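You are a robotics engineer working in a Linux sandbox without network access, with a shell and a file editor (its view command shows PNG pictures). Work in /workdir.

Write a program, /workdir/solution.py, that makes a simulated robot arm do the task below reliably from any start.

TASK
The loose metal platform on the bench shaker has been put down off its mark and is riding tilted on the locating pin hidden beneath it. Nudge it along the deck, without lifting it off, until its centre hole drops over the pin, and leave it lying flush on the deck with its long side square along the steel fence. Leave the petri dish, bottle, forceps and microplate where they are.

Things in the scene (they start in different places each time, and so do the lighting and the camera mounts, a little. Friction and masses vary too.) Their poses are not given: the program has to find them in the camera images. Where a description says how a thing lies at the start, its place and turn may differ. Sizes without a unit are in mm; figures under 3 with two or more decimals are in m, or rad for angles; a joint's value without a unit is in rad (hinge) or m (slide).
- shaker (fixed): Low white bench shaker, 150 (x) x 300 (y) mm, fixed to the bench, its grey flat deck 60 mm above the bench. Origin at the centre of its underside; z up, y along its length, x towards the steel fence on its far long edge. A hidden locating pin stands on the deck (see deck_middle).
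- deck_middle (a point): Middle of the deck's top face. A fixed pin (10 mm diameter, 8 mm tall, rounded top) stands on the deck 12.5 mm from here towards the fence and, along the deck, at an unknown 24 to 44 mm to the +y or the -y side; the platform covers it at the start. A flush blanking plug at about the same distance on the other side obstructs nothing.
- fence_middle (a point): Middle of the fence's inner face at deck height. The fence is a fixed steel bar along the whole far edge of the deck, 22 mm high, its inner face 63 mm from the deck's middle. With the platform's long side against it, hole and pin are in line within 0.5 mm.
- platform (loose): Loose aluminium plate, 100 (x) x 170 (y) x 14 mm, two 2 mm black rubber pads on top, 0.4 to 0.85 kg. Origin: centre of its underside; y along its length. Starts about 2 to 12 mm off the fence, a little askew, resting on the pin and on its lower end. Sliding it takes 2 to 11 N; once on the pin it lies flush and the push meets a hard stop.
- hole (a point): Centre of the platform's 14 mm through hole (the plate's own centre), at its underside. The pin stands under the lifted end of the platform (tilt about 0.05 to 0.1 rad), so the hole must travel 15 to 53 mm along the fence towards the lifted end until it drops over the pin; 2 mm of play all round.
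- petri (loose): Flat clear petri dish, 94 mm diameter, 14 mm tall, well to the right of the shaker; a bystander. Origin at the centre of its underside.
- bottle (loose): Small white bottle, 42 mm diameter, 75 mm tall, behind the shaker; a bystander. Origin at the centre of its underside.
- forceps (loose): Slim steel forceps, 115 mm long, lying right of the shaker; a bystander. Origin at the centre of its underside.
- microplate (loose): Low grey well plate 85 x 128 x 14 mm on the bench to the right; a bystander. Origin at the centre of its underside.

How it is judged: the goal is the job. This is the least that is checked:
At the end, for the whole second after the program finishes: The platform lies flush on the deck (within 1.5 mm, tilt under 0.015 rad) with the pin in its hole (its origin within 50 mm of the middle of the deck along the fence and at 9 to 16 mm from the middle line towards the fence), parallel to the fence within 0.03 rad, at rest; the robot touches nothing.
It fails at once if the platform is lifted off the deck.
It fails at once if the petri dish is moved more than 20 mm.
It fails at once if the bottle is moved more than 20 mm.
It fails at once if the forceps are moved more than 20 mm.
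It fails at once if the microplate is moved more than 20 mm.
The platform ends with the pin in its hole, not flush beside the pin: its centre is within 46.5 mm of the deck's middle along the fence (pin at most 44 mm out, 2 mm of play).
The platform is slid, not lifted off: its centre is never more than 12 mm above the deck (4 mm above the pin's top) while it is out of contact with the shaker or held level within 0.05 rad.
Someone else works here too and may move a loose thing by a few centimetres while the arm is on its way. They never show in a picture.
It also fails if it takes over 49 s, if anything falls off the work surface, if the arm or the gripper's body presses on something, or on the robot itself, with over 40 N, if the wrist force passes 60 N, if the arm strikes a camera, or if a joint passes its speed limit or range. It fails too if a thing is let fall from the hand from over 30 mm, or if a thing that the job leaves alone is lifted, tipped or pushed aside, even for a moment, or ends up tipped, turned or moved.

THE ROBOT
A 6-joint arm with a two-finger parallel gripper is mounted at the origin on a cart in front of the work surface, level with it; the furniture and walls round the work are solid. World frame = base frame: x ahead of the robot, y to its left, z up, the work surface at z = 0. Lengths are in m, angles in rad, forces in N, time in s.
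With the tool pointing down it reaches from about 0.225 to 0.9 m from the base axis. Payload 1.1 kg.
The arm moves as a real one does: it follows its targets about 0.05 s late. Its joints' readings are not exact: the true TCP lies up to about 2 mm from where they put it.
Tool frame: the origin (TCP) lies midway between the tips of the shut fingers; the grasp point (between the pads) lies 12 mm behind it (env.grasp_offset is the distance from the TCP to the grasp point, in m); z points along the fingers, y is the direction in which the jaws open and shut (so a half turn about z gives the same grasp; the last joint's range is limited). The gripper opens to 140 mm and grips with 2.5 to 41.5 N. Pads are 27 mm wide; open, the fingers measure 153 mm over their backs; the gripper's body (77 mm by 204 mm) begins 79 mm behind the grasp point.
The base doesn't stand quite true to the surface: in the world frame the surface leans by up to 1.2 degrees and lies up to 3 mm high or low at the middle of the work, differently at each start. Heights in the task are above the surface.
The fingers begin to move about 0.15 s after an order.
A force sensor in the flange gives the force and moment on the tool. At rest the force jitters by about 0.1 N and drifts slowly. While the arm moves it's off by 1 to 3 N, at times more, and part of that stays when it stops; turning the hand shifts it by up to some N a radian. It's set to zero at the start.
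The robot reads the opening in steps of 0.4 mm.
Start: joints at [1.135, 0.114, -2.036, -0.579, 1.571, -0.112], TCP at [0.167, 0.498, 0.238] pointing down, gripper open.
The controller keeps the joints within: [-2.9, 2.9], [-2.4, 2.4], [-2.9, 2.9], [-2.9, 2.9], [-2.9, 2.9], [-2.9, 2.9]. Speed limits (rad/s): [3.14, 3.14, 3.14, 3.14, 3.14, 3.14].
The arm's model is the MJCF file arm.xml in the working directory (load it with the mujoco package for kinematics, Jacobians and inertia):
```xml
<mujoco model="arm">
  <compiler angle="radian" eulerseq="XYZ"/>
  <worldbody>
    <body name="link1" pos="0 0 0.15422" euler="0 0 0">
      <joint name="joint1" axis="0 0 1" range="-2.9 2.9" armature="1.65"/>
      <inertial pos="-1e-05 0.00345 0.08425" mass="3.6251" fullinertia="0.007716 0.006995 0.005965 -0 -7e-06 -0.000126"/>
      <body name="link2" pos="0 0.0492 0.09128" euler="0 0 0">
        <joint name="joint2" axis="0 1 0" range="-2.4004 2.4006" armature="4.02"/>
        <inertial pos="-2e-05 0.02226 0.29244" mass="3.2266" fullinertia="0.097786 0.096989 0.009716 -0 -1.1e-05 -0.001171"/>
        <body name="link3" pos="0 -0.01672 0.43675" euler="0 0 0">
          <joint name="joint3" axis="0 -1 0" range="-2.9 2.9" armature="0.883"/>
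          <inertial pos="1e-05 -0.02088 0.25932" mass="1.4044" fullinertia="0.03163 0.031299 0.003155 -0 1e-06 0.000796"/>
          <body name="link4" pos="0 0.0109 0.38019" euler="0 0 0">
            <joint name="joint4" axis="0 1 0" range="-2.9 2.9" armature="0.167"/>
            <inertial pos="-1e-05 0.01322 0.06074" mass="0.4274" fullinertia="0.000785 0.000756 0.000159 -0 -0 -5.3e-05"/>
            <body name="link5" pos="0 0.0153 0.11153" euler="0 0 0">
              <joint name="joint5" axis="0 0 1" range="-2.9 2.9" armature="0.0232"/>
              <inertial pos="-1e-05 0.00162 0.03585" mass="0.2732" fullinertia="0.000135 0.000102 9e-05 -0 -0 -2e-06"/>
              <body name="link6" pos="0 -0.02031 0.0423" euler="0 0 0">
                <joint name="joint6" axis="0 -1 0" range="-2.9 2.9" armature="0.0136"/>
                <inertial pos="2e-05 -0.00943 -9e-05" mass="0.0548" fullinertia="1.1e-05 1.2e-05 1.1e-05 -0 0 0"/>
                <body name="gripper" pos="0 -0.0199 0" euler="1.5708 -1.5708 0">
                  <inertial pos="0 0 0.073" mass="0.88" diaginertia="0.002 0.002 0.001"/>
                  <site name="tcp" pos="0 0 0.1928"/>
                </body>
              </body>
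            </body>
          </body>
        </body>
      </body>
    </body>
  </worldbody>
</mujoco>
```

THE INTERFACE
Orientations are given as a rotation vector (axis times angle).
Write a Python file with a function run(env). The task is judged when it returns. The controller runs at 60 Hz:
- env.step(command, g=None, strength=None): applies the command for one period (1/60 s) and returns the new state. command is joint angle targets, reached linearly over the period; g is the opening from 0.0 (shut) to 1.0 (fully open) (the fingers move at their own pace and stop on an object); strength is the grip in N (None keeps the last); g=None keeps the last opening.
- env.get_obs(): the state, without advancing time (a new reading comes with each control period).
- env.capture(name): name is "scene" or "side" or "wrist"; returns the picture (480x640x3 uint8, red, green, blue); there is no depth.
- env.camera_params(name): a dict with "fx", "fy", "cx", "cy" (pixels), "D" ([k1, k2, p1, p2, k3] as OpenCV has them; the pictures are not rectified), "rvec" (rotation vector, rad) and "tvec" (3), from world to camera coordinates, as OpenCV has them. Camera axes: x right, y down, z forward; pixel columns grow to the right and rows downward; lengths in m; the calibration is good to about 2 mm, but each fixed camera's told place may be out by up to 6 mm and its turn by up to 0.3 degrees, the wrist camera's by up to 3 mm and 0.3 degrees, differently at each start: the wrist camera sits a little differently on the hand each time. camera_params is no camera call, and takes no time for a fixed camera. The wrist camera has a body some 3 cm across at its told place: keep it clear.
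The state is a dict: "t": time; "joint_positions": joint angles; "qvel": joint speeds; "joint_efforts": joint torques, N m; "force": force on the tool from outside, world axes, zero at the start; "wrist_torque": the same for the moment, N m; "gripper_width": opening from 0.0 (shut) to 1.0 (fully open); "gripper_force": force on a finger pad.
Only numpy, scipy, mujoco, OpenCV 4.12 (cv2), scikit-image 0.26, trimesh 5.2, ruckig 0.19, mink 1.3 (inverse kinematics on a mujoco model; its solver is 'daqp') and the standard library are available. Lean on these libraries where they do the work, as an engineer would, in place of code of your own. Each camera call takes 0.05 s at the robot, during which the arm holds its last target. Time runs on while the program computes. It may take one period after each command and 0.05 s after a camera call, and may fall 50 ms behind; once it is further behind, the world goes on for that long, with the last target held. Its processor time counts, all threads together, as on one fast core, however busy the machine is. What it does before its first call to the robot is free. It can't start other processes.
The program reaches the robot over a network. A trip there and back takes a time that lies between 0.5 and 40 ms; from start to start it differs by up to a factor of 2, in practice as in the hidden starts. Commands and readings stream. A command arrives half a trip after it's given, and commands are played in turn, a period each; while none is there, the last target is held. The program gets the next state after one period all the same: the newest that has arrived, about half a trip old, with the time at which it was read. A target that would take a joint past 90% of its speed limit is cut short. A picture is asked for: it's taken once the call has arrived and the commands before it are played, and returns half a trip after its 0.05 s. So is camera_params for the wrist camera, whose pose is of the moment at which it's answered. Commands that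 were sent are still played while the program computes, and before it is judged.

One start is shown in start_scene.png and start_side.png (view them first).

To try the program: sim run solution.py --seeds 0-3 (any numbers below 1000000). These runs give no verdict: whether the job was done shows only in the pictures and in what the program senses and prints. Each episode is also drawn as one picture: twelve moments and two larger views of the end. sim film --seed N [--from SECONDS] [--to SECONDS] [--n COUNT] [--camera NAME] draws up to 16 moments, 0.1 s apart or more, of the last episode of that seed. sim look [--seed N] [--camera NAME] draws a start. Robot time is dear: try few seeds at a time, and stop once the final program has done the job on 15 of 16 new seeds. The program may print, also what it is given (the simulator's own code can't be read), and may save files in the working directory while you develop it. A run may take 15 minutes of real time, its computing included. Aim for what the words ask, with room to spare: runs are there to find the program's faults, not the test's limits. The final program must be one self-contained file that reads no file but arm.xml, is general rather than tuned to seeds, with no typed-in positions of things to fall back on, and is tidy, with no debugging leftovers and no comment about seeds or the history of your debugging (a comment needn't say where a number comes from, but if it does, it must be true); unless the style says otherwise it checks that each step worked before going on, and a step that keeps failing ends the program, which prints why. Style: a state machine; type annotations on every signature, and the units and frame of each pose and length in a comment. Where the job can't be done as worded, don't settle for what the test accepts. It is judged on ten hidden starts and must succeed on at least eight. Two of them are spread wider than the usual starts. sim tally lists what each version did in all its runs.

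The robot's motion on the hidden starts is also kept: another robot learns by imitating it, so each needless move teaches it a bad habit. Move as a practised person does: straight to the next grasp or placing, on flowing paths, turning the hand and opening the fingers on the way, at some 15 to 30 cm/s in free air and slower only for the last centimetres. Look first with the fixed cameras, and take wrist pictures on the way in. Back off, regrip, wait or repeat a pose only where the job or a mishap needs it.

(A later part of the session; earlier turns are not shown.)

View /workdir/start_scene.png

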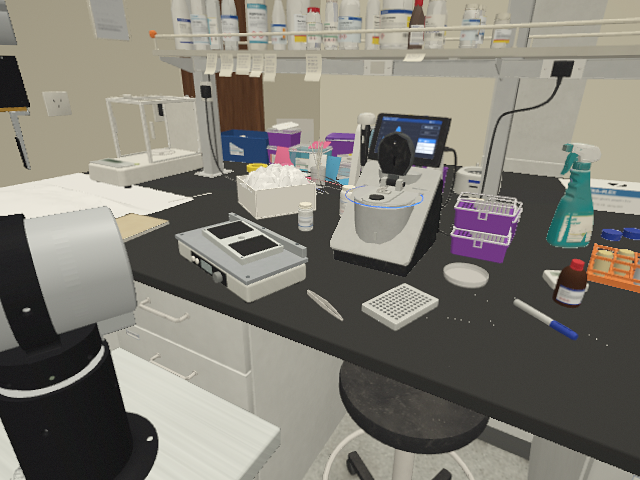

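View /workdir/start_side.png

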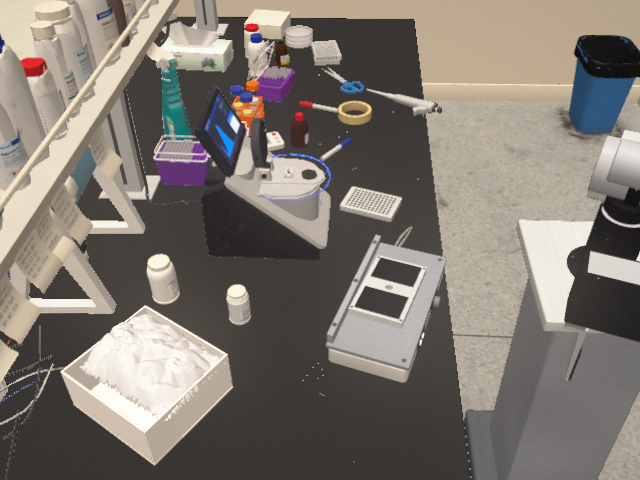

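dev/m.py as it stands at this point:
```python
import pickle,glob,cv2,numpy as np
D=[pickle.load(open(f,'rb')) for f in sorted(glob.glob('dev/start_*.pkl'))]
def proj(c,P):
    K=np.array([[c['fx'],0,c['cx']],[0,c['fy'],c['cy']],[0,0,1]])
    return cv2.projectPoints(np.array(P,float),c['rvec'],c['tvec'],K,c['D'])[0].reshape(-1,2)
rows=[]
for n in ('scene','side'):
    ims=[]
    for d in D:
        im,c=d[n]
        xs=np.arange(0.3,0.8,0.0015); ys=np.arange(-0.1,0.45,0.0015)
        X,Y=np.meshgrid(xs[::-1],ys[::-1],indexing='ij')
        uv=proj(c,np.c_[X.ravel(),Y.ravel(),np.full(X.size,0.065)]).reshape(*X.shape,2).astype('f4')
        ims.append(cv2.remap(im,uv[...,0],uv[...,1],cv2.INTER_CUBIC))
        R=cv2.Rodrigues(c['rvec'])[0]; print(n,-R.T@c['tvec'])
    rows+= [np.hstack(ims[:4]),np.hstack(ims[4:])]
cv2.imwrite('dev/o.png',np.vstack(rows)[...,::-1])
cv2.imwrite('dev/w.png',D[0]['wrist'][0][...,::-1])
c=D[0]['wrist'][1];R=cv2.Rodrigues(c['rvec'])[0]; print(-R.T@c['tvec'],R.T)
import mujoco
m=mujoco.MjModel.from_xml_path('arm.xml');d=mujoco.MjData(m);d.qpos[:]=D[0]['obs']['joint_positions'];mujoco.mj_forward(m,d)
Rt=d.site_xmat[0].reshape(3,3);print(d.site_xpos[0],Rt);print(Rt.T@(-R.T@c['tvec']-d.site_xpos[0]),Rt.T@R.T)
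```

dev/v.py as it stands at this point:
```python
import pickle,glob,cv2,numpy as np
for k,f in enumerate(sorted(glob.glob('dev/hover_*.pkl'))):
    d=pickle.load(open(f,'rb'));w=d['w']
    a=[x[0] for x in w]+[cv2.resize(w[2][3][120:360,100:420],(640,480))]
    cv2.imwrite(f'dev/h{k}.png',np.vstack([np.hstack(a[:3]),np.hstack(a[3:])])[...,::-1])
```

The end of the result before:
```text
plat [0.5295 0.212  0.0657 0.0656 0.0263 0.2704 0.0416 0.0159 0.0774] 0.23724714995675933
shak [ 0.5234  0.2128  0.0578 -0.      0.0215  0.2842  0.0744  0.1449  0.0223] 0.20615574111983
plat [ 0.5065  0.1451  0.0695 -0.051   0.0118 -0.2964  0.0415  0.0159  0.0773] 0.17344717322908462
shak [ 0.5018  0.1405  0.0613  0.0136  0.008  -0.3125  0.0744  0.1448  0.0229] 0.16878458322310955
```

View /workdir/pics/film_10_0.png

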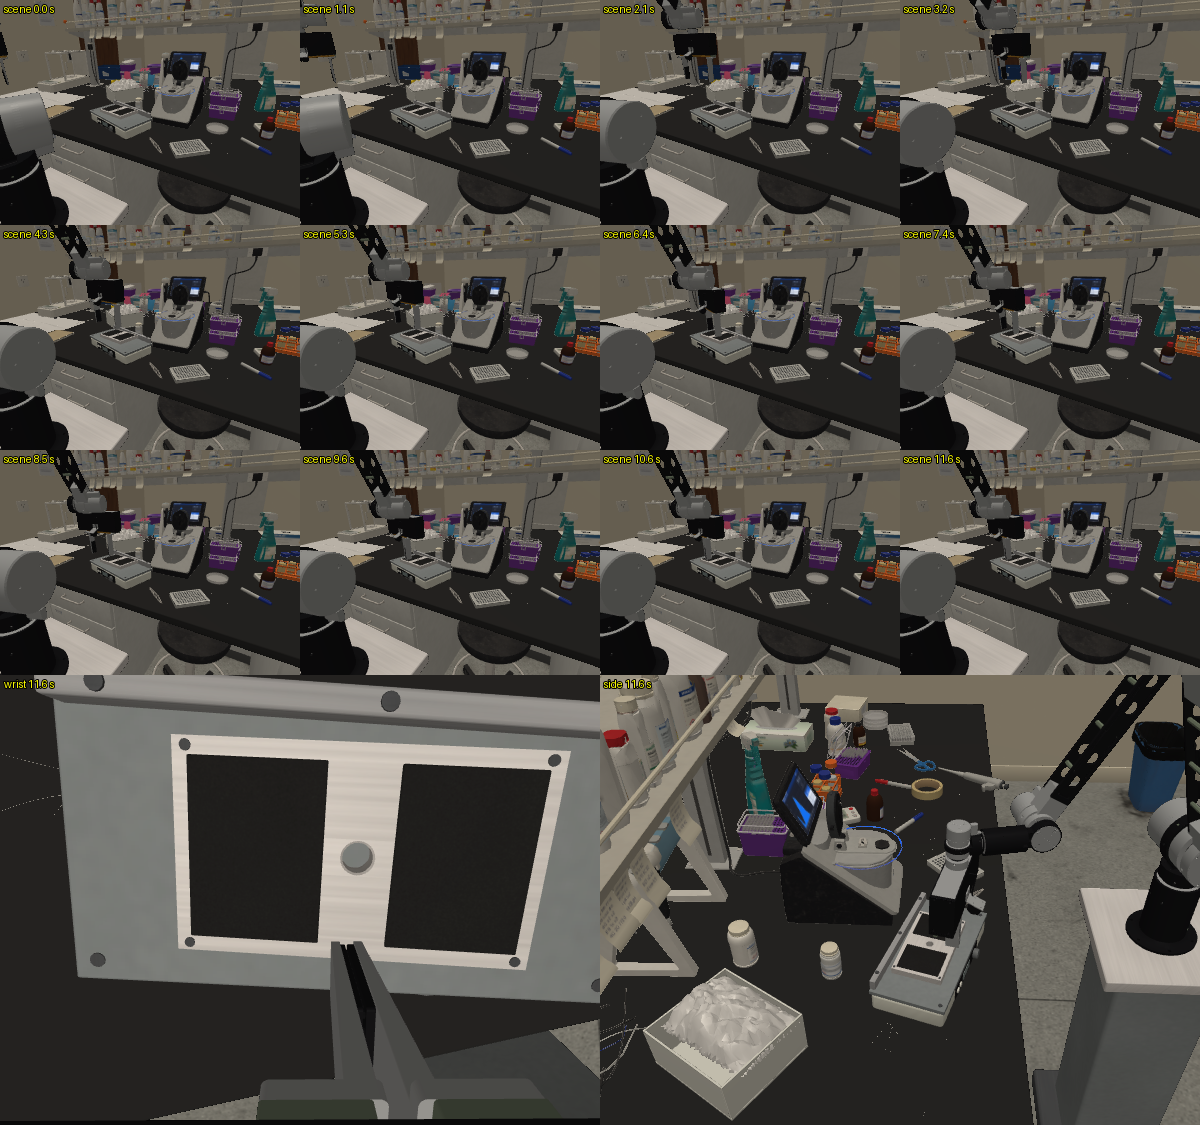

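```bash
cd /workdir; cat > solution.py <<'E'
"""Seat the loose shaker platform on its locating pin.

The open hand is set down across the platform's low, near corner: one finger behind the
low end, the other beside the middle of the long side. From that one stance it squares
the platform on the fence, slides it along the fence until the pin stops it, and leaves.

Units: m, rad, N, s; pixels where said. Frames:
  world     the robot's base: x ahead, y left, z up.
  deck      origin at the middle of the deck's top, x towards the fence, z up.
  platform  origin at the centre of its underside, y along its length, z up.
A hand pose is (x, y, z, yaw): the TCP in the world frame, the fingers pointing down and
the tool's x axis at yaw from the world's.
"""
from __future__ import annotations

from collections import deque
from dataclasses import dataclass
from enum import Enum, auto
from typing import Any, Callable

import cv2
import mink
import mujoco
import numpy as np
import ruckig
from scipy.optimize import least_squares
from scipy.spatial.transform import Rotation

PERIOD = 1 / 60  # s

# Platform (m, platform frame).
PLATE_HALF_X, PLATE_HALF_Y, PLATE_TOP = 0.050, 0.085, 0.014
PAD_HALF_X, PAD_INNER_Y, PAD_OUTER_Y, PAD_THICKNESS = 0.042, 0.016, 0.078, 0.002
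MAX_TRAVEL = 0.075  # m along the fence: the 53 mm of the task and a margin

# Shaker (m, deck frame, except DECK_HEIGHT, which is above the bench).
DECK_HEIGHT, DECK_HALF_X, DECK_HALF_Y = 0.060, 0.075, 0.150
FENCE_X, FENCE_HALF_Y, FENCE_TOP = 0.063, 0.145, 0.022

# Hand and stance.
FULL_OPENING, FINGER_HALF_WIDTH = 0.140, 0.0135  # m
OPENING = 0.095  # m between the fingers while they push
GRIP = 41.5  # N, so that the push does not spread the fingers
STANCE_TURN = 0.32  # rad between the line of the jaws and the platform's length
CLEARANCE = 0.008  # m between each finger and the platform on the way down
PUSH_HEIGHT, LOOK_HEIGHT = 0.0065, 0.075  # m, fingertips above the deck

# Speeds (m/s) and forces (N).
FREE_SPEED, NEAR_SPEED, LANDING_SPEED = 0.28, 0.15, 0.04
PUSH_SPEED, PRESS_SPEED = 0.015, 0.008
BUMP_FORCE = 7.0
STOP_FORCE = 16.0  # above the 11 N that sliding can take

MAX_TRIES = 3
LAST_START = 36.0  # s; a try begun later would not end in time


class Failure(Exception):
    """A step that cannot be completed; the message says why."""


# ---------------------------------------------------------------- perception

@dataclass(frozen=True)
class Pose:
    """A body's origin (m) and rotation in a parent frame, the world unless said."""
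    origin: np.ndarray
    rotation: Rotation

    @staticmethod
    def level(origin: np.ndarray, yaw: float) -> Pose:
        return Pose(np.asarray(origin, float), Rotation.from_rotvec([0.0, 0.0, yaw]))

    def apply(self, points: np.ndarray) -> np.ndarray:
        """Points (m) from the body's frame into the parent frame."""
        return self.rotation.apply(points) + self.origin

    def within(self, parent: Pose) -> Pose:
        """This world pose in the frame of another body."""
        back = parent.rotation.inv()
        return Pose(back.apply(self.origin - parent.origin), back * self.rotation)

    @property
    def yaw(self) -> float:
        """Turn about the parent's z axis (rad)."""
        length = self.rotation.apply([0.0, 1.0, 0.0])
        return float(np.arctan2(-length[0], length[1]))

    @property
    def rise(self) -> float:
        """Slope of the body's y axis (rad), positive with its +y end lifted."""
        return float(np.arcsin(self.rotation.apply([0.0, 1.0, 0.0])[2]))


class View:
    """A grey picture with its calibration."""

    def __init__(self, picture: np.ndarray, params: dict[str, Any]) -> None:
        grey = cv2.cvtColor(picture, cv2.COLOR_RGB2GRAY).astype(np.float32)
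        self.grey = cv2.GaussianBlur(grey, (0, 0), 0.8)
        self.params = params
        self.matrix = np.array([[params["fx"], 0, params["cx"]], [0, params["fy"], params["cy"]], [0, 0, 1]])
        self.eye = -cv2.Rodrigues(params["rvec"])[0].T @ params["tvec"]  # m, world frame

    def project(self, points: np.ndarray) -> np.ndarray:
        """Pixels of N x 3 points (m, world frame)."""
        p = self.params
        return cv2.projectPoints(points, p["rvec"], p["tvec"], self.matrix, p["D"])[0].reshape(-1, 2)

    def sample(self, pixels: np.ndarray) -> np.ndarray:
        """Grey values at an M x N x 2 grid of pixels; the border is continued outwards."""
        return cv2.remap(self.grey, pixels.astype(np.float32), None, cv2.INTER_LINEAR,
                         borderMode=cv2.BORDER_REPLICATE)

    def shows(self, pixels: np.ndarray) -> np.ndarray:
        """Which of N x 2 pixels lie inside the picture."""
        return np.all((pixels > 3) & (pixels < np.array(self.grey.shape[::-1]) - 4), axis=1)


@dataclass(frozen=True)
class Outline:
    """Points on a body's visible edges (m, body frame)."""
    points: np.ndarray
    bright: np.ndarray  # unit vectors across each edge, towards its brighter side
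    reach: np.ndarray  # m to each side within which the edge is first sought
    wall: float  # m, height of a dark wall under each edge, facing the bright side


def make_outline(edges: list[tuple], spacing: float, wall: float) -> Outline:
    """Sample edges (start xy, end xy, z, reach; m, body frame) that are bright to their left."""
    points, bright, reaches = [], [], []
    for start, end, z, reach in edges:
        along = np.subtract(end, start)
        length = np.linalg.norm(along)
        for share in np.linspace(0.07, 0.93, int(length / spacing)):
            points.append([*(start + share * along), z])
            bright.append([-along[1] / length, along[0] / length, 0.0])
            reaches.append(reach)
    return Outline(np.array(points), np.array(bright), np.array(reaches), wall)


def pad_outline() -> Outline:
    """The rims of the two black pads (platform frame)."""
    edges = []
    for low, high in ((PAD_INNER_Y, PAD_OUTER_Y), (-PAD_OUTER_Y, -PAD_INNER_Y)):
        corners = [(-PAD_HALF_X, low), (-PAD_HALF_X, high), (PAD_HALF_X, high), (PAD_HALF_X, low)]
        edges += [(corners[i - 1], corners[i], PLATE_TOP + PAD_THICKNESS, 0.014) for i in range(4)]
    return make_outline(edges, 0.005, PAD_THICKNESS)


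def deck_outline() -> Outline:
    """The deck's free edges and the back of the fence, all against the dark bench (deck frame)."""
    x, y = DECK_HALF_X, DECK_HALF_Y
    return make_outline([((-x, y), (-x, -y), 0.0, 0.030),
                         ((x, -FENCE_HALF_Y), (x, FENCE_HALF_Y), FENCE_TOP, 0.030),
                         ((-x, -y), (FENCE_X, -y), 0.0, 0.050),
                         ((FENCE_X, y), (-x, y), 0.0, 0.050)], 0.007, 0.0)


PADS, DECK = pad_outline(), deck_outline()


def fit_outline(view: View, outline: Outline, guess: Pose, spread: np.ndarray) -> tuple[Pose, float]:
    """Refine a world pose until the outline lies on the picture's edges.

    spread is the guess's uncertainty: x, y, z (m, world) and turns about its own axes (rad).
    Returns the pose and the share of the outline's points in view that lie on an edge.
    """
    def pose_of(change: np.ndarray) -> Pose:
        return Pose(guess.origin + change[:3], guess.rotation * Rotation.from_rotvec(change[3:]))

    def misses(change: np.ndarray) -> np.ndarray:
        return np.sum((view.project(pose_of(change).apply(points)) - found) * across, axis=1)[usable]

    eye = guess.rotation.inv().apply(view.eye - guess.origin)  # m, body frame
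    points = outline.points.copy()
    points[np.sum((eye - points) * outline.bright, axis=1) > 0, 2] -= outline.wall
    tangents = np.cross(outline.bright, [0.0, 0.0, 1.0])
    steps = np.linspace(-1.0, 1.0, 81)
    change = np.zeros(6)
    for narrowing, tolerance in ((1.0, 4.0), (0.5, 1.5), (0.12, 0.5)):  # share of the reach, pixels
        pose = pose_of(change)
        pixels = view.project(pose.apply(points))
        along = view.project(pose.apply(points + 0.001 * tangents)) - pixels
        sideways = view.project(pose.apply(points + 0.001 * outline.bright)) - pixels
        across = along[:, ::-1] * [1, -1] / np.linalg.norm(along, axis=1, keepdims=True)
        per_metre = 1000 * np.sum(sideways * across, axis=1)
        across *= np.sign(per_metre)[:, None]
        span = np.maximum(np.abs(per_metre) * outline.reach * narrowing, 2.5)  # pixels
        scan = pixels[:, None] + (span[:, None] * steps)[..., None] * across[:, None]
        slope = cv2.Sobel(view.sample(scan), cv2.CV_32F, 1, 0, ksize=1)
        slope = cv2.blur(slope, (5, 1)) / (2 * (steps[1] - steps[0]) * span[:, None])  # grey per pixel
        found = scan[np.arange(len(points)), slope.argmax(axis=1)]
        usable = view.shows(found) & (slope.max(axis=1) > 6.0)
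        if usable.sum() < 20:
            return guess, 0.0
        change = least_squares(lambda c: np.r_[misses(c), 0.5 * c / spread], change, loss="cauchy",
                               f_scale=tolerance, x_scale="jac", ftol=1e-3, max_nfev=12).x
    return pose_of(change), float(np.sum(np.abs(misses(change)) < 1.2) / view.shows(pixels).sum())


def match_pads(view: View, middle: np.ndarray, reach: float, yaws: np.ndarray) -> Pose:
    """Rough world pose of the platform, sought within reach (m) of middle (world x, y)."""
    cell, half = 0.004, 24  # m per cell of the view from above; cells to each side in the template
    height = DECK_HEIGHT + 0.005  # m, world z of the platform's origin
    offsets = cell * np.arange(-int(reach / cell) - half, int(reach / cell) + half + 1)
    x, y = np.meshgrid(middle[0] + offsets, middle[1] + offsets, indexing="ij")
    plane = np.c_[x.ravel(), y.ravel(), np.full(x.size, height + PLATE_TOP)]
    above = view.sample(view.project(plane).reshape(*x.shape, 2))
    u, v = cell * np.mgrid[-half:half + 1, -half:half + 1]
    candidates = []
    for yaw in yaws:
        wide, long = np.abs(u * np.cos(yaw) + v * np.sin(yaw)), np.abs(v * np.cos(yaw) - u * np.sin(yaw))
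        plate = (wide < PLATE_HALF_X) & (long < PLATE_HALF_Y)
        pads = (wide < PAD_HALF_X) & (long > PAD_INNER_Y) & (long < PAD_OUTER_Y)
        metal = plate & ~pads
        template = (metal / metal.sum() - pads / pads.sum()).astype(np.float32)
        _, contrast, _, (column, row) = cv2.minMaxLoc(cv2.matchTemplate(above, template, cv2.TM_CCORR))
        candidates.append((contrast, x[row + half, 0], y[0, column + half], yaw))
    _, best_x, best_y, best_yaw = max(candidates)
    return Pose.level([best_x, best_y, height], best_yaw)


def find_platform_from_afar(view: View) -> Pose | None:
    """The platform's world pose from a fixed camera, sought over the bench ahead of the arm."""
    guess = match_pads(view, np.array([0.55, 0.10]), 0.32, np.arange(-0.8, 0.81, 0.08))
    pose, support = fit_outline(view, PADS, guess, np.array([0.05, 0.05, 0.001, 0.1, 0.01, 0.2]))
    return pose if support > 0.6 else None


def find_from_above(view: View, expected: Pose) -> tuple[Pose, Pose] | None:
    """World poses of the platform and the deck from a wrist picture."""
    guess = match_pads(view, expected.origin[:2], 0.07, expected.yaw + np.arange(-0.24, 0.25, 0.06))
    platform, support = fit_outline(view, PADS, guess, np.array([0.05, 0.05, 0.02, 0.2, 0.1, 0.2]))
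    if support < 0.6:
        return None
    guess = Pose.level(platform.apply(np.array([-0.006, 0.0, -0.005])), platform.yaw)
    deck, support = fit_outline(view, DECK, guess, np.array([0.05, 0.05, 0.005, 0.015, 0.01, 0.2]))
    return (platform, deck) if support > 0.45 else None


def fence_gaps(placed: Pose) -> np.ndarray:
    """Gaps (m) from the fence to the platform's two far corners, given its pose in the deck frame."""
    corners = np.array([[PLATE_HALF_X, -PLATE_HALF_Y, 0.0], [PLATE_HALF_X, PLATE_HALF_Y, 0.0]])
    return FENCE_X - placed.apply(corners)[:, 0]


def is_flush(placed: Pose) -> bool:
    """Whether the platform, at this pose in the deck frame, has come down off the pin's top."""
    return abs(placed.rise) < 0.015 and abs(placed.origin[2]) < 0.003


# -------------------------------------------------------------------- motion

class Arm:
    """Jerk-limited straight moves of the downward hand, with force sensing."""

    def __init__(self, env: Any) -> None:
        self.env = env
        self.model = mink.Configuration(mujoco.MjModel.from_xml_path("arm.xml"))
        self.reach = mink.FrameTask("tcp", "site", position_cost=1.0, orientation_cost=0.5)
        self.planner = ruckig.Ruckig(4, PERIOD)
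        self.plan, self.next = ruckig.InputParameter(4), ruckig.OutputParameter(4)
        self.plan.synchronization = ruckig.Synchronization.Phase
        self.state = env.get_obs()
        self.model.update(self.state["joint_positions"])
        tcp = self.model.get_transform_frame_to_world("tcp", "site").as_matrix()
        self.plan.current_position = [*tcp[:3, 3], np.arctan2(tcp[1, 0], tcp[0, 0])]
        self.readings = deque([self.state["force"]], maxlen=3)  # N, world axes
        self.zero = np.zeros(3)  # N, world axes

    @property
    def pose(self) -> np.ndarray:
        """The hand pose last commanded."""
        return np.array(self.plan.current_position)

    @property
    def push(self) -> np.ndarray:
        """Force of the hand on the world since the last tare (N, world axes)."""
        return self.zero - np.mean(self.readings, axis=0)

    def tare(self) -> None:
        self.zero = np.mean(self.readings, axis=0)

    def command(self, pose: np.ndarray) -> None:
        """Send a hand pose for one period."""
        down = mink.SO3.from_z_radians(pose[3]) @ mink.SO3.from_x_radians(np.pi)
        self.reach.set_target(mink.SE3.from_rotation_and_translation(down, pose[:3]))
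        for _ in range(2):
            step = mink.solve_ik(self.model, [self.reach], 1.0, "daqp", damping=1e-6)
            self.model.integrate_inplace(step, 1.0)
        self.state = self.env.step(self.model.q.copy(), OPENING / FULL_OPENING, GRIP)
        self.readings.append(self.state["force"])

    def move(self, goal: np.ndarray, speed: float, blend: float = 0.0,
             until: Callable[[], bool] | None = None) -> bool:
        """Head for a hand pose at speed (m/s); True if `until` cut the move short.

        With a blend (m) it returns that far from the goal, and the next move flows on from there.
        """
        way = np.abs(goal[:3] - self.pose[:3])
        shares = np.maximum(way / max(np.linalg.norm(way), 1e-9), 0.3)
        self.plan.target_position = goal
        self.plan.max_velocity = [*(speed * shares), 1.2]
        self.plan.max_acceleration = [0.7, 0.7, 0.7, 3.0]
        self.plan.max_jerk = [6.0, 6.0, 6.0, 20.0]
        while True:
            result = self.planner.update(self.plan, self.next)
            self.next.pass_to_input(self.plan)
            self.command(self.pose)
            if until is not None and until():
                return True
            if result != ruckig.Result.Working or np.linalg.norm(goal[:3] - self.pose[:3]) < blend:
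                return False

    def settle(self) -> None:
        """Let the arm, which runs a little late, catch up with its target."""
        for _ in range(5):
            self.command(self.pose)

    def look(self, camera: str) -> View:
        return View(self.env.capture(camera), self.env.camera_params(camera))


# ------------------------------------------------------------------- the job

class State(Enum):
    SURVEY = auto()
    APPROACH = auto()
    INSPECT = auto()
    DESCEND = auto()
    SQUARE = auto()
    SLIDE = auto()
    SNUG = auto()
    WITHDRAW = auto()
    DONE = auto()


class Job:
    """The state machine; each state's method returns the next state."""

    def __init__(self, env: Any) -> None:
        self.arm = Arm(env)
        self.platform: Pose  # world frame, as last seen
        self.deck: Pose  # world frame
        self.sense = 1.0  # +1 if the platform must travel towards the deck's +y, else -1
        self.tries = 0
        self.setback = ""

    def run(self) -> None:
        steps = {State.SURVEY: self.survey, State.APPROACH: self.approach, State.INSPECT: self.inspect,
                 State.DESCEND: self.descend, State.SQUARE: self.square, State.SLIDE: self.slide,
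                 State.SNUG: self.snug, State.WITHDRAW: self.withdraw}
        state = State.SURVEY
        while state is not State.DONE:
            state = steps[state]()

    def stance(self, height: float) -> np.ndarray:
        """Hand pose across the low, near corner with the fingertips at height (m) above the deck."""
        sin, cos = np.sin(STANCE_TURN), np.cos(STANCE_TURN)
        # m, platform frame; the pushing edges of the fingers lie OPENING apart, one on each face.
        x = -PLATE_HALF_X - CLEARANCE + OPENING / 2 * sin - FINGER_HALF_WIDTH * cos
        y = -PLATE_HALF_Y - CLEARANCE + OPENING / 2 * cos - FINGER_HALF_WIDTH * sin
        tcp = Pose(self.platform.apply(np.array([x, self.sense * y, PLATE_TOP])), self.platform.rotation)
        spot = tcp.within(self.deck).origin  # m, deck frame
        return np.r_[self.deck.apply(np.r_[spot[:2], height]), self.platform.yaw + self.sense * STANCE_TURN]

    def shifted(self, inward: float = 0.0, onward: float = 0.0, up: float = 0.0) -> np.ndarray:
        """The hand pose shifted (m, deck axes) towards the fence, the way of travel and up."""
        return self.arm.pose + np.r_[self.deck.rotation.apply([inward, self.sense * onward, up]), 0.0]

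    def pushes(self) -> np.ndarray:
        """The hand's push (N, deck axes) towards the fence, the way of travel and up."""
        return self.deck.rotation.inv().apply(self.arm.push) * [1.0, self.sense, 1.0]

    def survey(self) -> State:
        """Find the platform and its lifted end with a fixed camera."""
        for camera in ("side", "scene"):
            platform = find_platform_from_afar(self.arm.look(camera))
            if platform is not None:
                self.platform = platform
                self.deck = Pose.level([*platform.origin[:2], DECK_HEIGHT], platform.yaw)
                self.sense = float(np.copysign(1.0, platform.rise))
                return State.APPROACH
        raise Failure("neither fixed camera shows the platform")

    def approach(self) -> State:
        self.arm.move(self.stance(LOOK_HEIGHT), FREE_SPEED)
        return State.INSPECT

    def inspect(self) -> State:
        self.arm.settle()
        found = find_from_above(self.arm.look("wrist"), self.platform)
        self.platform, self.deck = found
        placed = self.platform.within(self.deck)
        print(self.arm.state["t"], placed.origin.round(4), placed.rotation.as_rotvec().round(4), fence_gaps(placed).round(4))
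        if self.tries:
            return State.DONE
        self.sense = float(np.copysign(1.0, placed.rise))
        self.tries += 1
        return State.DESCEND

    def descend(self) -> State:
        self.arm.tare()
        bumped = lambda: self.pushes()[2] < -BUMP_FORCE
        self.arm.move(self.stance(PUSH_HEIGHT), NEAR_SPEED, blend=0.03)
        if self.arm.move(self.stance(PUSH_HEIGHT), LANDING_SPEED, until=bumped):
            return State.WITHDRAW
        self.arm.settle()
        self.arm.tare()
        return State.SQUARE

    def square(self) -> State:
        gap = fence_gaps(self.platform.within(self.deck)).mean()
        hit = lambda: self.pushes()[0] > STOP_FORCE
        if not self.arm.move(self.shifted(CLEARANCE + gap, CLEARANCE), PUSH_SPEED, blend=0.004, until=hit):
            self.arm.move(self.shifted(0.015), PRESS_SPEED, until=hit)
        self.arm.move(self.shifted(-0.03), PRESS_SPEED, until=lambda: self.pushes()[0] < 2)
        return State.SLIDE

    def slide(self) -> State:
        self.arm.move(self.shifted(onward=MAX_TRAVEL), PUSH_SPEED, until=lambda: self.pushes()[1] > STOP_FORCE)
        self.arm.move(self.shifted(onward=-0.03), PRESS_SPEED, until=lambda: self.pushes()[1] < 2)
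        return State.SNUG

    def snug(self) -> State:
        self.arm.move(self.shifted(0.006), PRESS_SPEED, until=lambda: self.pushes()[0] > STOP_FORCE)
        return State.WITHDRAW

    def withdraw(self) -> State:
        self.arm.move(self.shifted(-0.008, -0.005), LANDING_SPEED, blend=0.003)
        self.arm.move(self.shifted(-0.003, -0.003, LOOK_HEIGHT), NEAR_SPEED)
        return State.INSPECT


def run(env: Any) -> None:
    try:
        Job(env).run()
    except Failure as reason:
        print(f"Stopped: {reason}")
E
cat > dev/log.py <<'E'
import sys,types,pickle,time,numpy as np
S=types.ModuleType('sol');sys.modules['sol']=S;exec(compile(open('/workdir/solution.py').read(),'sol','exec'),S.__dict__)
class Spy:
    def __init__(s,e):s.e=e;s.rows=[];s.pics=[];s.marks=[]
    def get_obs(s):return s.e.get_obs()
    def step(s,q,g=None,strength=None):
        o=s.e.step(q,g,strength);s.rows.append((np.array(q),o));return o
    def capture(s,n):
        im=s.e.capture(n);s.pics.append([n,im]);return im
    def camera_params(s,n):
        c=s.e.camera_params(n);s.pics[-1].append(c);return c
def run(env):
    e=Spy(env)
    for n in [x.name.lower() for x in S.State][:-1]:
        def w(self,f=getattr(S.Job,n),n=n):
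            e.job=self;e.marks.append((n,len(e.rows)));return f(self)
        setattr(S.Job,n,w)
    try:S.run(e)
    finally:
        j=e.job;tag='%d_%d'%tuple(np.round(j.deck.origin[:2]*1000));print('log',tag)
        pickle.dump(dict(rows=e.rows,pics=e.pics,marks=e.marks,R=j.deck.rotation.as_matrix(),o=j.deck.origin,sense=j.sense),open('/workdir/dev/log_%d_%s.pkl'%(time.time(),tag),'wb'))
E
cat > dev/tv.py <<'E'
import sys;sys.path.insert(0,'.')
import pickle,glob,time,numpy as np,solution as S
np.set_printoptions(precision=4,suppress=True,linewidth=150)
f0=S.fit_outline
def f(*a):
    r=f0(*a);print('   sup %.2f'%r[1],end='');return r
S.fit_outline=f
for p in sorted(glob.glob('dev/start_*.pkl')):
    d=pickle.load(open(p,'rb'))
    for n in('side','scene'):
        t=time.process_time();r=S.find_platform_from_afar(S.View(*d[n]));print(n,r and (r.origin,round(r.yaw,3),round(r.rise,3)),round(time.process_time()-t,3))
for p in sorted(glob.glob('dev/hover_*.pkl')):
    d=pickle.load(open(p,'rb'));e=S.find_platform_from_afar(S.View(*d['side']));print(e.origin,e.rise)
    for w in d['w']:
        t=time.process_time();r=S.find_from_above(S.View(*w[:2]),e)
        if r:pl=r[0].within(r[1]);print(r[1].origin,r[1].rotation.as_rotvec(),pl.origin,pl.rotation.as_rotvec(),S.fence_gaps(pl),round(time.process_time()-t,3))
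        else:print()
E
OMP_NUM_THREADS=1 python dev/tv.py
```

```text
   sup 1.00side (array([0.5312, 0.1967, 0.0532]), 0.272, 0.064) 0.083
   sup 1.00scene (array([0.545 , 0.2204, 0.0601]), 0.284, 0.08) 0.056
   sup 1.00side (array([0.5964, 0.2595, 0.0501]), -0.261, 0.079) 0.07
   sup 1.00scene (array([0.5934, 0.2758, 0.0644]), -0.275, 0.076) 0.055
   sup 1.00side (array([0.507 , 0.1332, 0.0478]), -0.295, -0.063) 0.066
   sup 1.00scene (array([0.5252, 0.1567, 0.0648]), -0.289, -0.045) 0.047
   sup 1.00side (array([0.4609, 0.1145, 0.0544]), 0.078, 0.065) 0.059
   sup 1.00scene (array([0.4691, 0.1367, 0.055 ]), 0.084, 0.074) 0.066
   sup 0.98side (array([0.5335, 0.2034, 0.054 ]), -0.103, 0.082) 0.06
   sup 1.00scene (array([0.5531, 0.2356, 0.0575]), -0.091, 0.09) 0.067
   sup 1.00side (array([0.5324, 0.2267, 0.0592]), -0.179, -0.063) 0.07
   sup 0.99scene (array([0.544 , 0.2429, 0.0647]), -0.177, -0.056) 0.064
   sup 0.99side (array([0.4874, 0.2046, 0.0606]), -0.057, 0.064) 0.07
   sup 1.00scene (array([0.5056, 0.2316, 0.065 ]), -0.042, 0.078) 0.059
   sup 1.00side (array([0.5537, 0.2085, 0.0562]), -0.232, -0.084) 0.065
   sup 1.00scene (array([0.5553, 0.2291, 0.0645]), -0.229, -0.084) 0.061
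   sup 1.00[0.5312 0.1967 0.0532] 0.06389476710528946
   sup 1.00   sup 0.97[0.523  0.2125 0.0577] [0.0025 0.0157 0.2838] [ 0.0058 -0.0025  0.0058] [ 0.0629 -0.0301 -0.0117] [0.0082 0.0063] 0.06
   sup 1.00   sup 0.94[0.523  0.2127 0.0577] [-0.0003  0.0138  0.2842] [ 0.0058 -0.0027  0.0061] [ 0.0663  0.0014 -0.0137] [0.0084 0.0061] 0.07
   sup 0.90   sup 0.89[0.5236 0.2137 0.0577] [0.0012 0.0137 0.284 ] [ 0.0058 -0.0027  0.0062] [ 0.0681 -0.0012 -0.0132] [0.0084 0.0061] 0.067
   sup 0.79   sup 0.81[0.5227 0.2119 0.0574] [-0.0011  0.0171  0.284 ] [ 0.0057 -0.003   0.0065] [ 0.0626 -0.0023 -0.0125] [0.0084 0.0063] 0.079
   sup 1.00   sup 0.94[0.523  0.2131 0.0574] [-0.0006  0.0174  0.284 ] [ 0.0058 -0.0031  0.0068] [ 0.0703 -0.0062 -0.0138] [0.0084 0.0061] 0.067
   sup 1.00[0.507  0.1332 0.0478] -0.06267591130840051
   sup 1.00   sup 0.94[0.5015 0.1408 0.0613] [ 0.0118  0.0005 -0.3119] [0.003  0.0055 0.0054] [-0.0655 -0.0201  0.016 ] [0.0087 0.0113] 0.061
   sup 0.99   sup 0.92[0.5014 0.1404 0.0615] [ 0.0112 -0.0038 -0.3125] [0.0032 0.0058 0.0058] [-0.0661 -0.0004  0.0165] [0.0084 0.0112] 0.059
   sup 0.86   sup 0.92[0.5017 0.1413 0.0616] [ 0.0125 -0.0029 -0.3129] [0.0031 0.0057 0.0059] [-0.0607  0.0004  0.0163] [0.0085 0.0113] 0.073
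   sup 0.79   sup 0.81[0.5015 0.1397 0.0613] [ 0.0106 -0.0008 -0.3132] [0.0034 0.0055 0.0067] [-0.0721 -0.0256  0.0185] [0.0081 0.0111] 0.073
   sup 1.00   sup 0.93[0.5015 0.1406 0.0612] [ 0.0119  0.0023 -0.3127] [0.0031 0.0054 0.0064] [-0.0661 -0.0045  0.0172] [0.0085 0.0114] 0.079
```

```bash
cd /workdir; python - <<'E'
s=open('solution.py').read()
s=s.replace('''        change = least_squares(lambda c: np.r_[misses(c), 0.5 * c / spread], change, loss="cauchy",
                               f_scale=tolerance, x_scale="jac", ftol=1e-3, max_nfev=12).x
''','''        change = least_squares(lambda c: np.r_[np.arctan(misses(c) / tolerance), c / spread], change,
                               method="lm", x_scale=spread, ftol=1e-3).x
''')
s=s.replace("[0.05, 0.05, 0.001, 0.1, 0.01, 0.2]","[0.05, 0.05, 0.0005, 0.1, 0.01, 0.2]")
open('solution.py','w').write(s)
E
OMP_NUM_THREADS=1 python dev/tv.py
cat > dev/plot.py <<'E'
import pickle,glob,sys,numpy as np,mujoco,cv2
m=mujoco.MjModel.from_xml_path('arm.xml');d=mujoco.MjData(m)
def fk(q):d.qpos[:]=q;mujoco.mj_kinematics(m,d);return d.site_xpos[0].copy()
out=[]
for f in sorted(glob.glob('dev/log_*.pkl'))[-int(sys.argv[1]):]:
    L=pickle.load(open(f,'rb'));sg=[1,L['sense'],1];R=L['R'];mk=L['marks']
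    t=np.array([o['t'] for q,o in L['rows']]);C=(np.array([fk(q) for q,o in L['rows']])-L['o'])@R*sg*1e3;P=(np.array([fk(o['joint_positions']) for q,o in L['rows']])-L['o'])@R*sg*1e3
    F=-np.array([o['force'] for q,o in L['rows']])@R*sg;i0=[i for n,i in mk if n=='square' or n=='withdraw'][0];F-=F[i0-3:i0].mean(0);w=np.array([o['gripper_width'] for q,o in L['rows']])*140
    k=[i for n,i in mk if n=='descend'][0];im=np.full((420,1500,3),255,'u1');X=(t-t[k])/(t[-1]-t[k])*1490
    for v in range(-10,31,5):cv2.line(im,(0,310-v*10),(1500,310-v*10),(215,)*3 if v else (0,0,0));cv2.putText(im,str(v),(0,310-v*10),0,.4,(0,0,0))
    for n,i in mk:
        i=min(i,len(t)-1);cv2.line(im,(int(X[i]),0),(int(X[i]),420),(150,)*3);cv2.putText(im,'%s %.1f'%(n,t[i]),(int(X[i]),12),0,.4,(0,0,0))
    def pl(y,c):cv2.polylines(im,[np.c_[X,310-10*y][k:].astype('i4')],False,c,1,cv2.LINE_AA)
    for a,c in enumerate([(0,0,255),(0,150,0),(255,0,0)]):pl(F[:,a],c)
    pl((P[:,0]-P[i0,0])/2,(170,170,255));pl((P[:,1]-P[i0,1])/2,(120,230,120));pl(w-95,(0,180,220))
    cv2.putText(im,f,(30,410),0,.5,(0,0,0));out.append(im)
cv2.imwrite('dev/p.png',np.vstack(out))
E
sim run dev/log.py --seeds 0-2; python dev/plot.py 3
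```

View /workdir/dev/p.png

```text
   sup 1.00side (array([0.5313, 0.2085, 0.0648]), 0.271, 0.077) 0.054
   sup 1.00scene (array([0.536 , 0.2119, 0.0648]), 0.269, 0.067) 0.049
   sup 1.00side (array([0.595 , 0.2727, 0.0648]), -0.262, 0.093) 0.053
   sup 1.00scene (array([0.5921, 0.2749, 0.0649]), -0.277, 0.076) 0.058
   sup 1.00side (array([0.507 , 0.1514, 0.0648]), -0.291, -0.038) 0.051
   sup 1.00scene (array([0.5252, 0.1562, 0.0649]), -0.284, -0.045) 0.044
   sup 0.99side (array([0.4612, 0.1258, 0.0648]), 0.074, 0.075) 0.051
   sup 1.00scene (array([0.4509, 0.1207, 0.0647]), 0.058, 0.054) 0.061
   sup 0.99side (array([0.5335, 0.214 , 0.0648]), -0.1, 0.094) 0.052
   sup 1.00scene (array([0.5376, 0.222 , 0.0648]), -0.105, 0.078) 0.052
   sup 1.00side (array([0.5321, 0.232 , 0.0649]), -0.179, -0.055) 0.057
   sup 0.99scene (array([0.5437, 0.2425, 0.065 ]), -0.177, -0.056) 0.041
   sup 1.00side (array([0.4876, 0.2088, 0.0649]), -0.056, 0.068) 0.052
   sup 1.00scene (array([0.5056, 0.2314, 0.065 ]), -0.041, 0.076) 0.046
   sup 1.00side (array([0.5534, 0.2172, 0.0648]), -0.229, -0.07) 0.058
   sup 1.00scene (array([0.5548, 0.2283, 0.0649]), -0.23, -0.084) 0.061
   sup 1.00[0.5313 0.2085 0.0648] 0.07658674801544818
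   sup 1.00   sup 0.96[0.523  0.2126 0.0577] [0.0013 0.0155 0.2842] [ 0.0058 -0.0027  0.0057] [ 0.0608 -0.0257 -0.0109] [0.0081 0.0064] 0.056
   sup 1.00   sup 0.94[0.523  0.2126 0.0576] [-0.0002  0.0144  0.284 ] [ 0.0058 -0.0026  0.0062] [ 0.0651 -0.0055 -0.0134] [0.0083 0.0061] 0.061
   sup 0.88   sup 0.90[0.5236 0.2136 0.0578] [0.0025 0.0109 0.2841] [ 0.0058 -0.0027  0.0061] [ 0.0683  0.0012 -0.0141] [0.0084 0.006 ] 0.05
   sup 0.79   sup 0.81[0.5227 0.2118 0.0576] [-0.0007  0.0133  0.2837] [ 0.0057 -0.0029  0.0062] [ 0.0626  0.0063 -0.0122] [0.0084 0.0063] 0.048
   sup 0.99   sup 0.94[0.523  0.213  0.0575] [-0.0008  0.017   0.2839] [ 0.0058 -0.003   0.0068] [ 0.0703 -0.007  -0.0137] [0.0084 0.0061] 0.05
   sup 1.00[0.507  0.1514 0.0648] -0.03808384173912895
   sup 1.00   sup 0.94[0.5014 0.1408 0.0612] [ 0.0113  0.0009 -0.3119] [0.003  0.0054 0.0054] [-0.0696 -0.0164  0.0177] [0.0086 0.0115] 0.052
   sup 1.00   sup 0.91[0.5014 0.1405 0.0614] [ 0.0105 -0.0016 -0.3127] [0.0032 0.0056 0.0059] [-0.0631 -0.005   0.0169] [0.0084 0.0113] 0.05
   sup 0.85   sup 0.92[0.5017 0.1413 0.0616] [ 0.0124 -0.0026 -0.3124] [0.0031 0.0056 0.0059] [-0.059   0.0012  0.0156] [0.0086 0.0113] 0.056
   sup 0.83   sup 0.82[0.5015 0.1397 0.0613] [ 0.0103 -0.0014 -0.3135] [0.0035 0.0055 0.0067] [-0.0708 -0.0302  0.0195] [0.008  0.0111] 0.055
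   sup 1.00   sup 0.93[0.5015 0.1405 0.0613] [ 0.0122  0.0007 -0.3128] [0.0031 0.0055 0.0062] [-0.0679 -0.0019  0.0172] [0.0084 0.0114] 0.058
seed 0: ran (15.28 s)
  peaks (forces smoothed over 0.04 s; joint_speed as a share of its limit): {'wrist_N': 25.75, 'joint_speed': 0.22}
  printed:
    2.25 [0.0031 0.0053 0.0062] [-0.0701 -0.0055  0.0168] [0.0085 0.0114]
    13.8417 [ 0.0131 -0.035   0.0002] [-0.0056  0.0001  0.0005] [-0.0001 -0.    ]
    log 501_141
seed 1: ran (14.86 s, 0.1 s of it while the program computed)
  peaks (forces smoothed over 0.04 s; joint_speed as a share of its limit): {'wrist_N': 26.76, 'joint_speed': 0.19}
  printed:
    2.3667 [ 0.0058 -0.0026  0.0067] [ 0.0667  0.0053 -0.0142] [0.0084 0.006 ]
    13.4 [ 0.0132 -0.014  -0.0001] [-0.002   0.0124 -0.0009] [-0.0001 -0.0002]
    log 509_258
seed 2: ran (15.17 s, 0.05 s of it while the program computed)
  peaks (forces smoothed over 0.04 s; joint_speed as a share of its limit): {'wrist_N': 28.53, 'joint_speed': 0.18}
  printed:
    2.2083 [ 0.0039 -0.0009  0.0058] [ 0.0582 -0.007  -0.0033] [0.0094 0.0089]
    13.7167 [ 0.0132 -0.0124  0.0011] [ 0.0011 -0.0124 -0.0008] [-0.0001 -0.0002]
    log 595_316
seed 0 drawn, picture: /workdir/pics/film_13_0.png
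seed 1 drawn, picture: /workdir/pics/film_13_1.png
seed 2 drawn, picture: /workdir/pics/film_13_2.png
3 run
```

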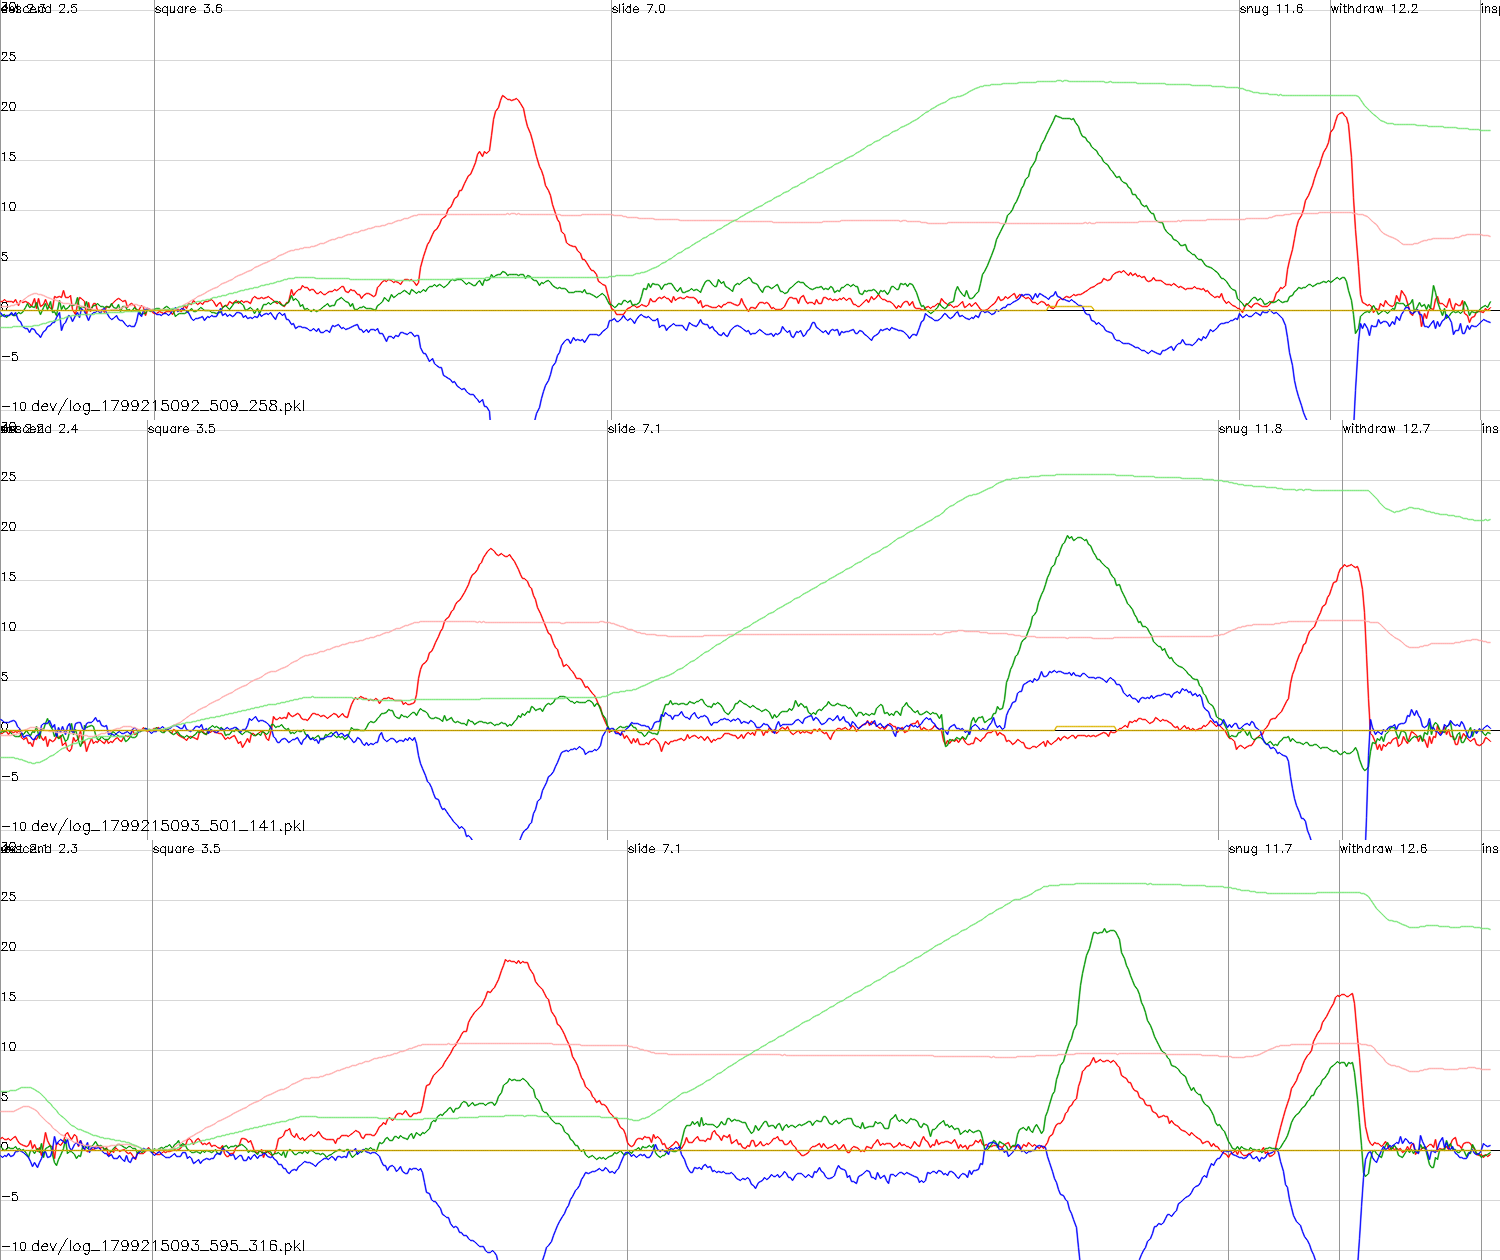

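View /workdir/pics/film_13_2.png

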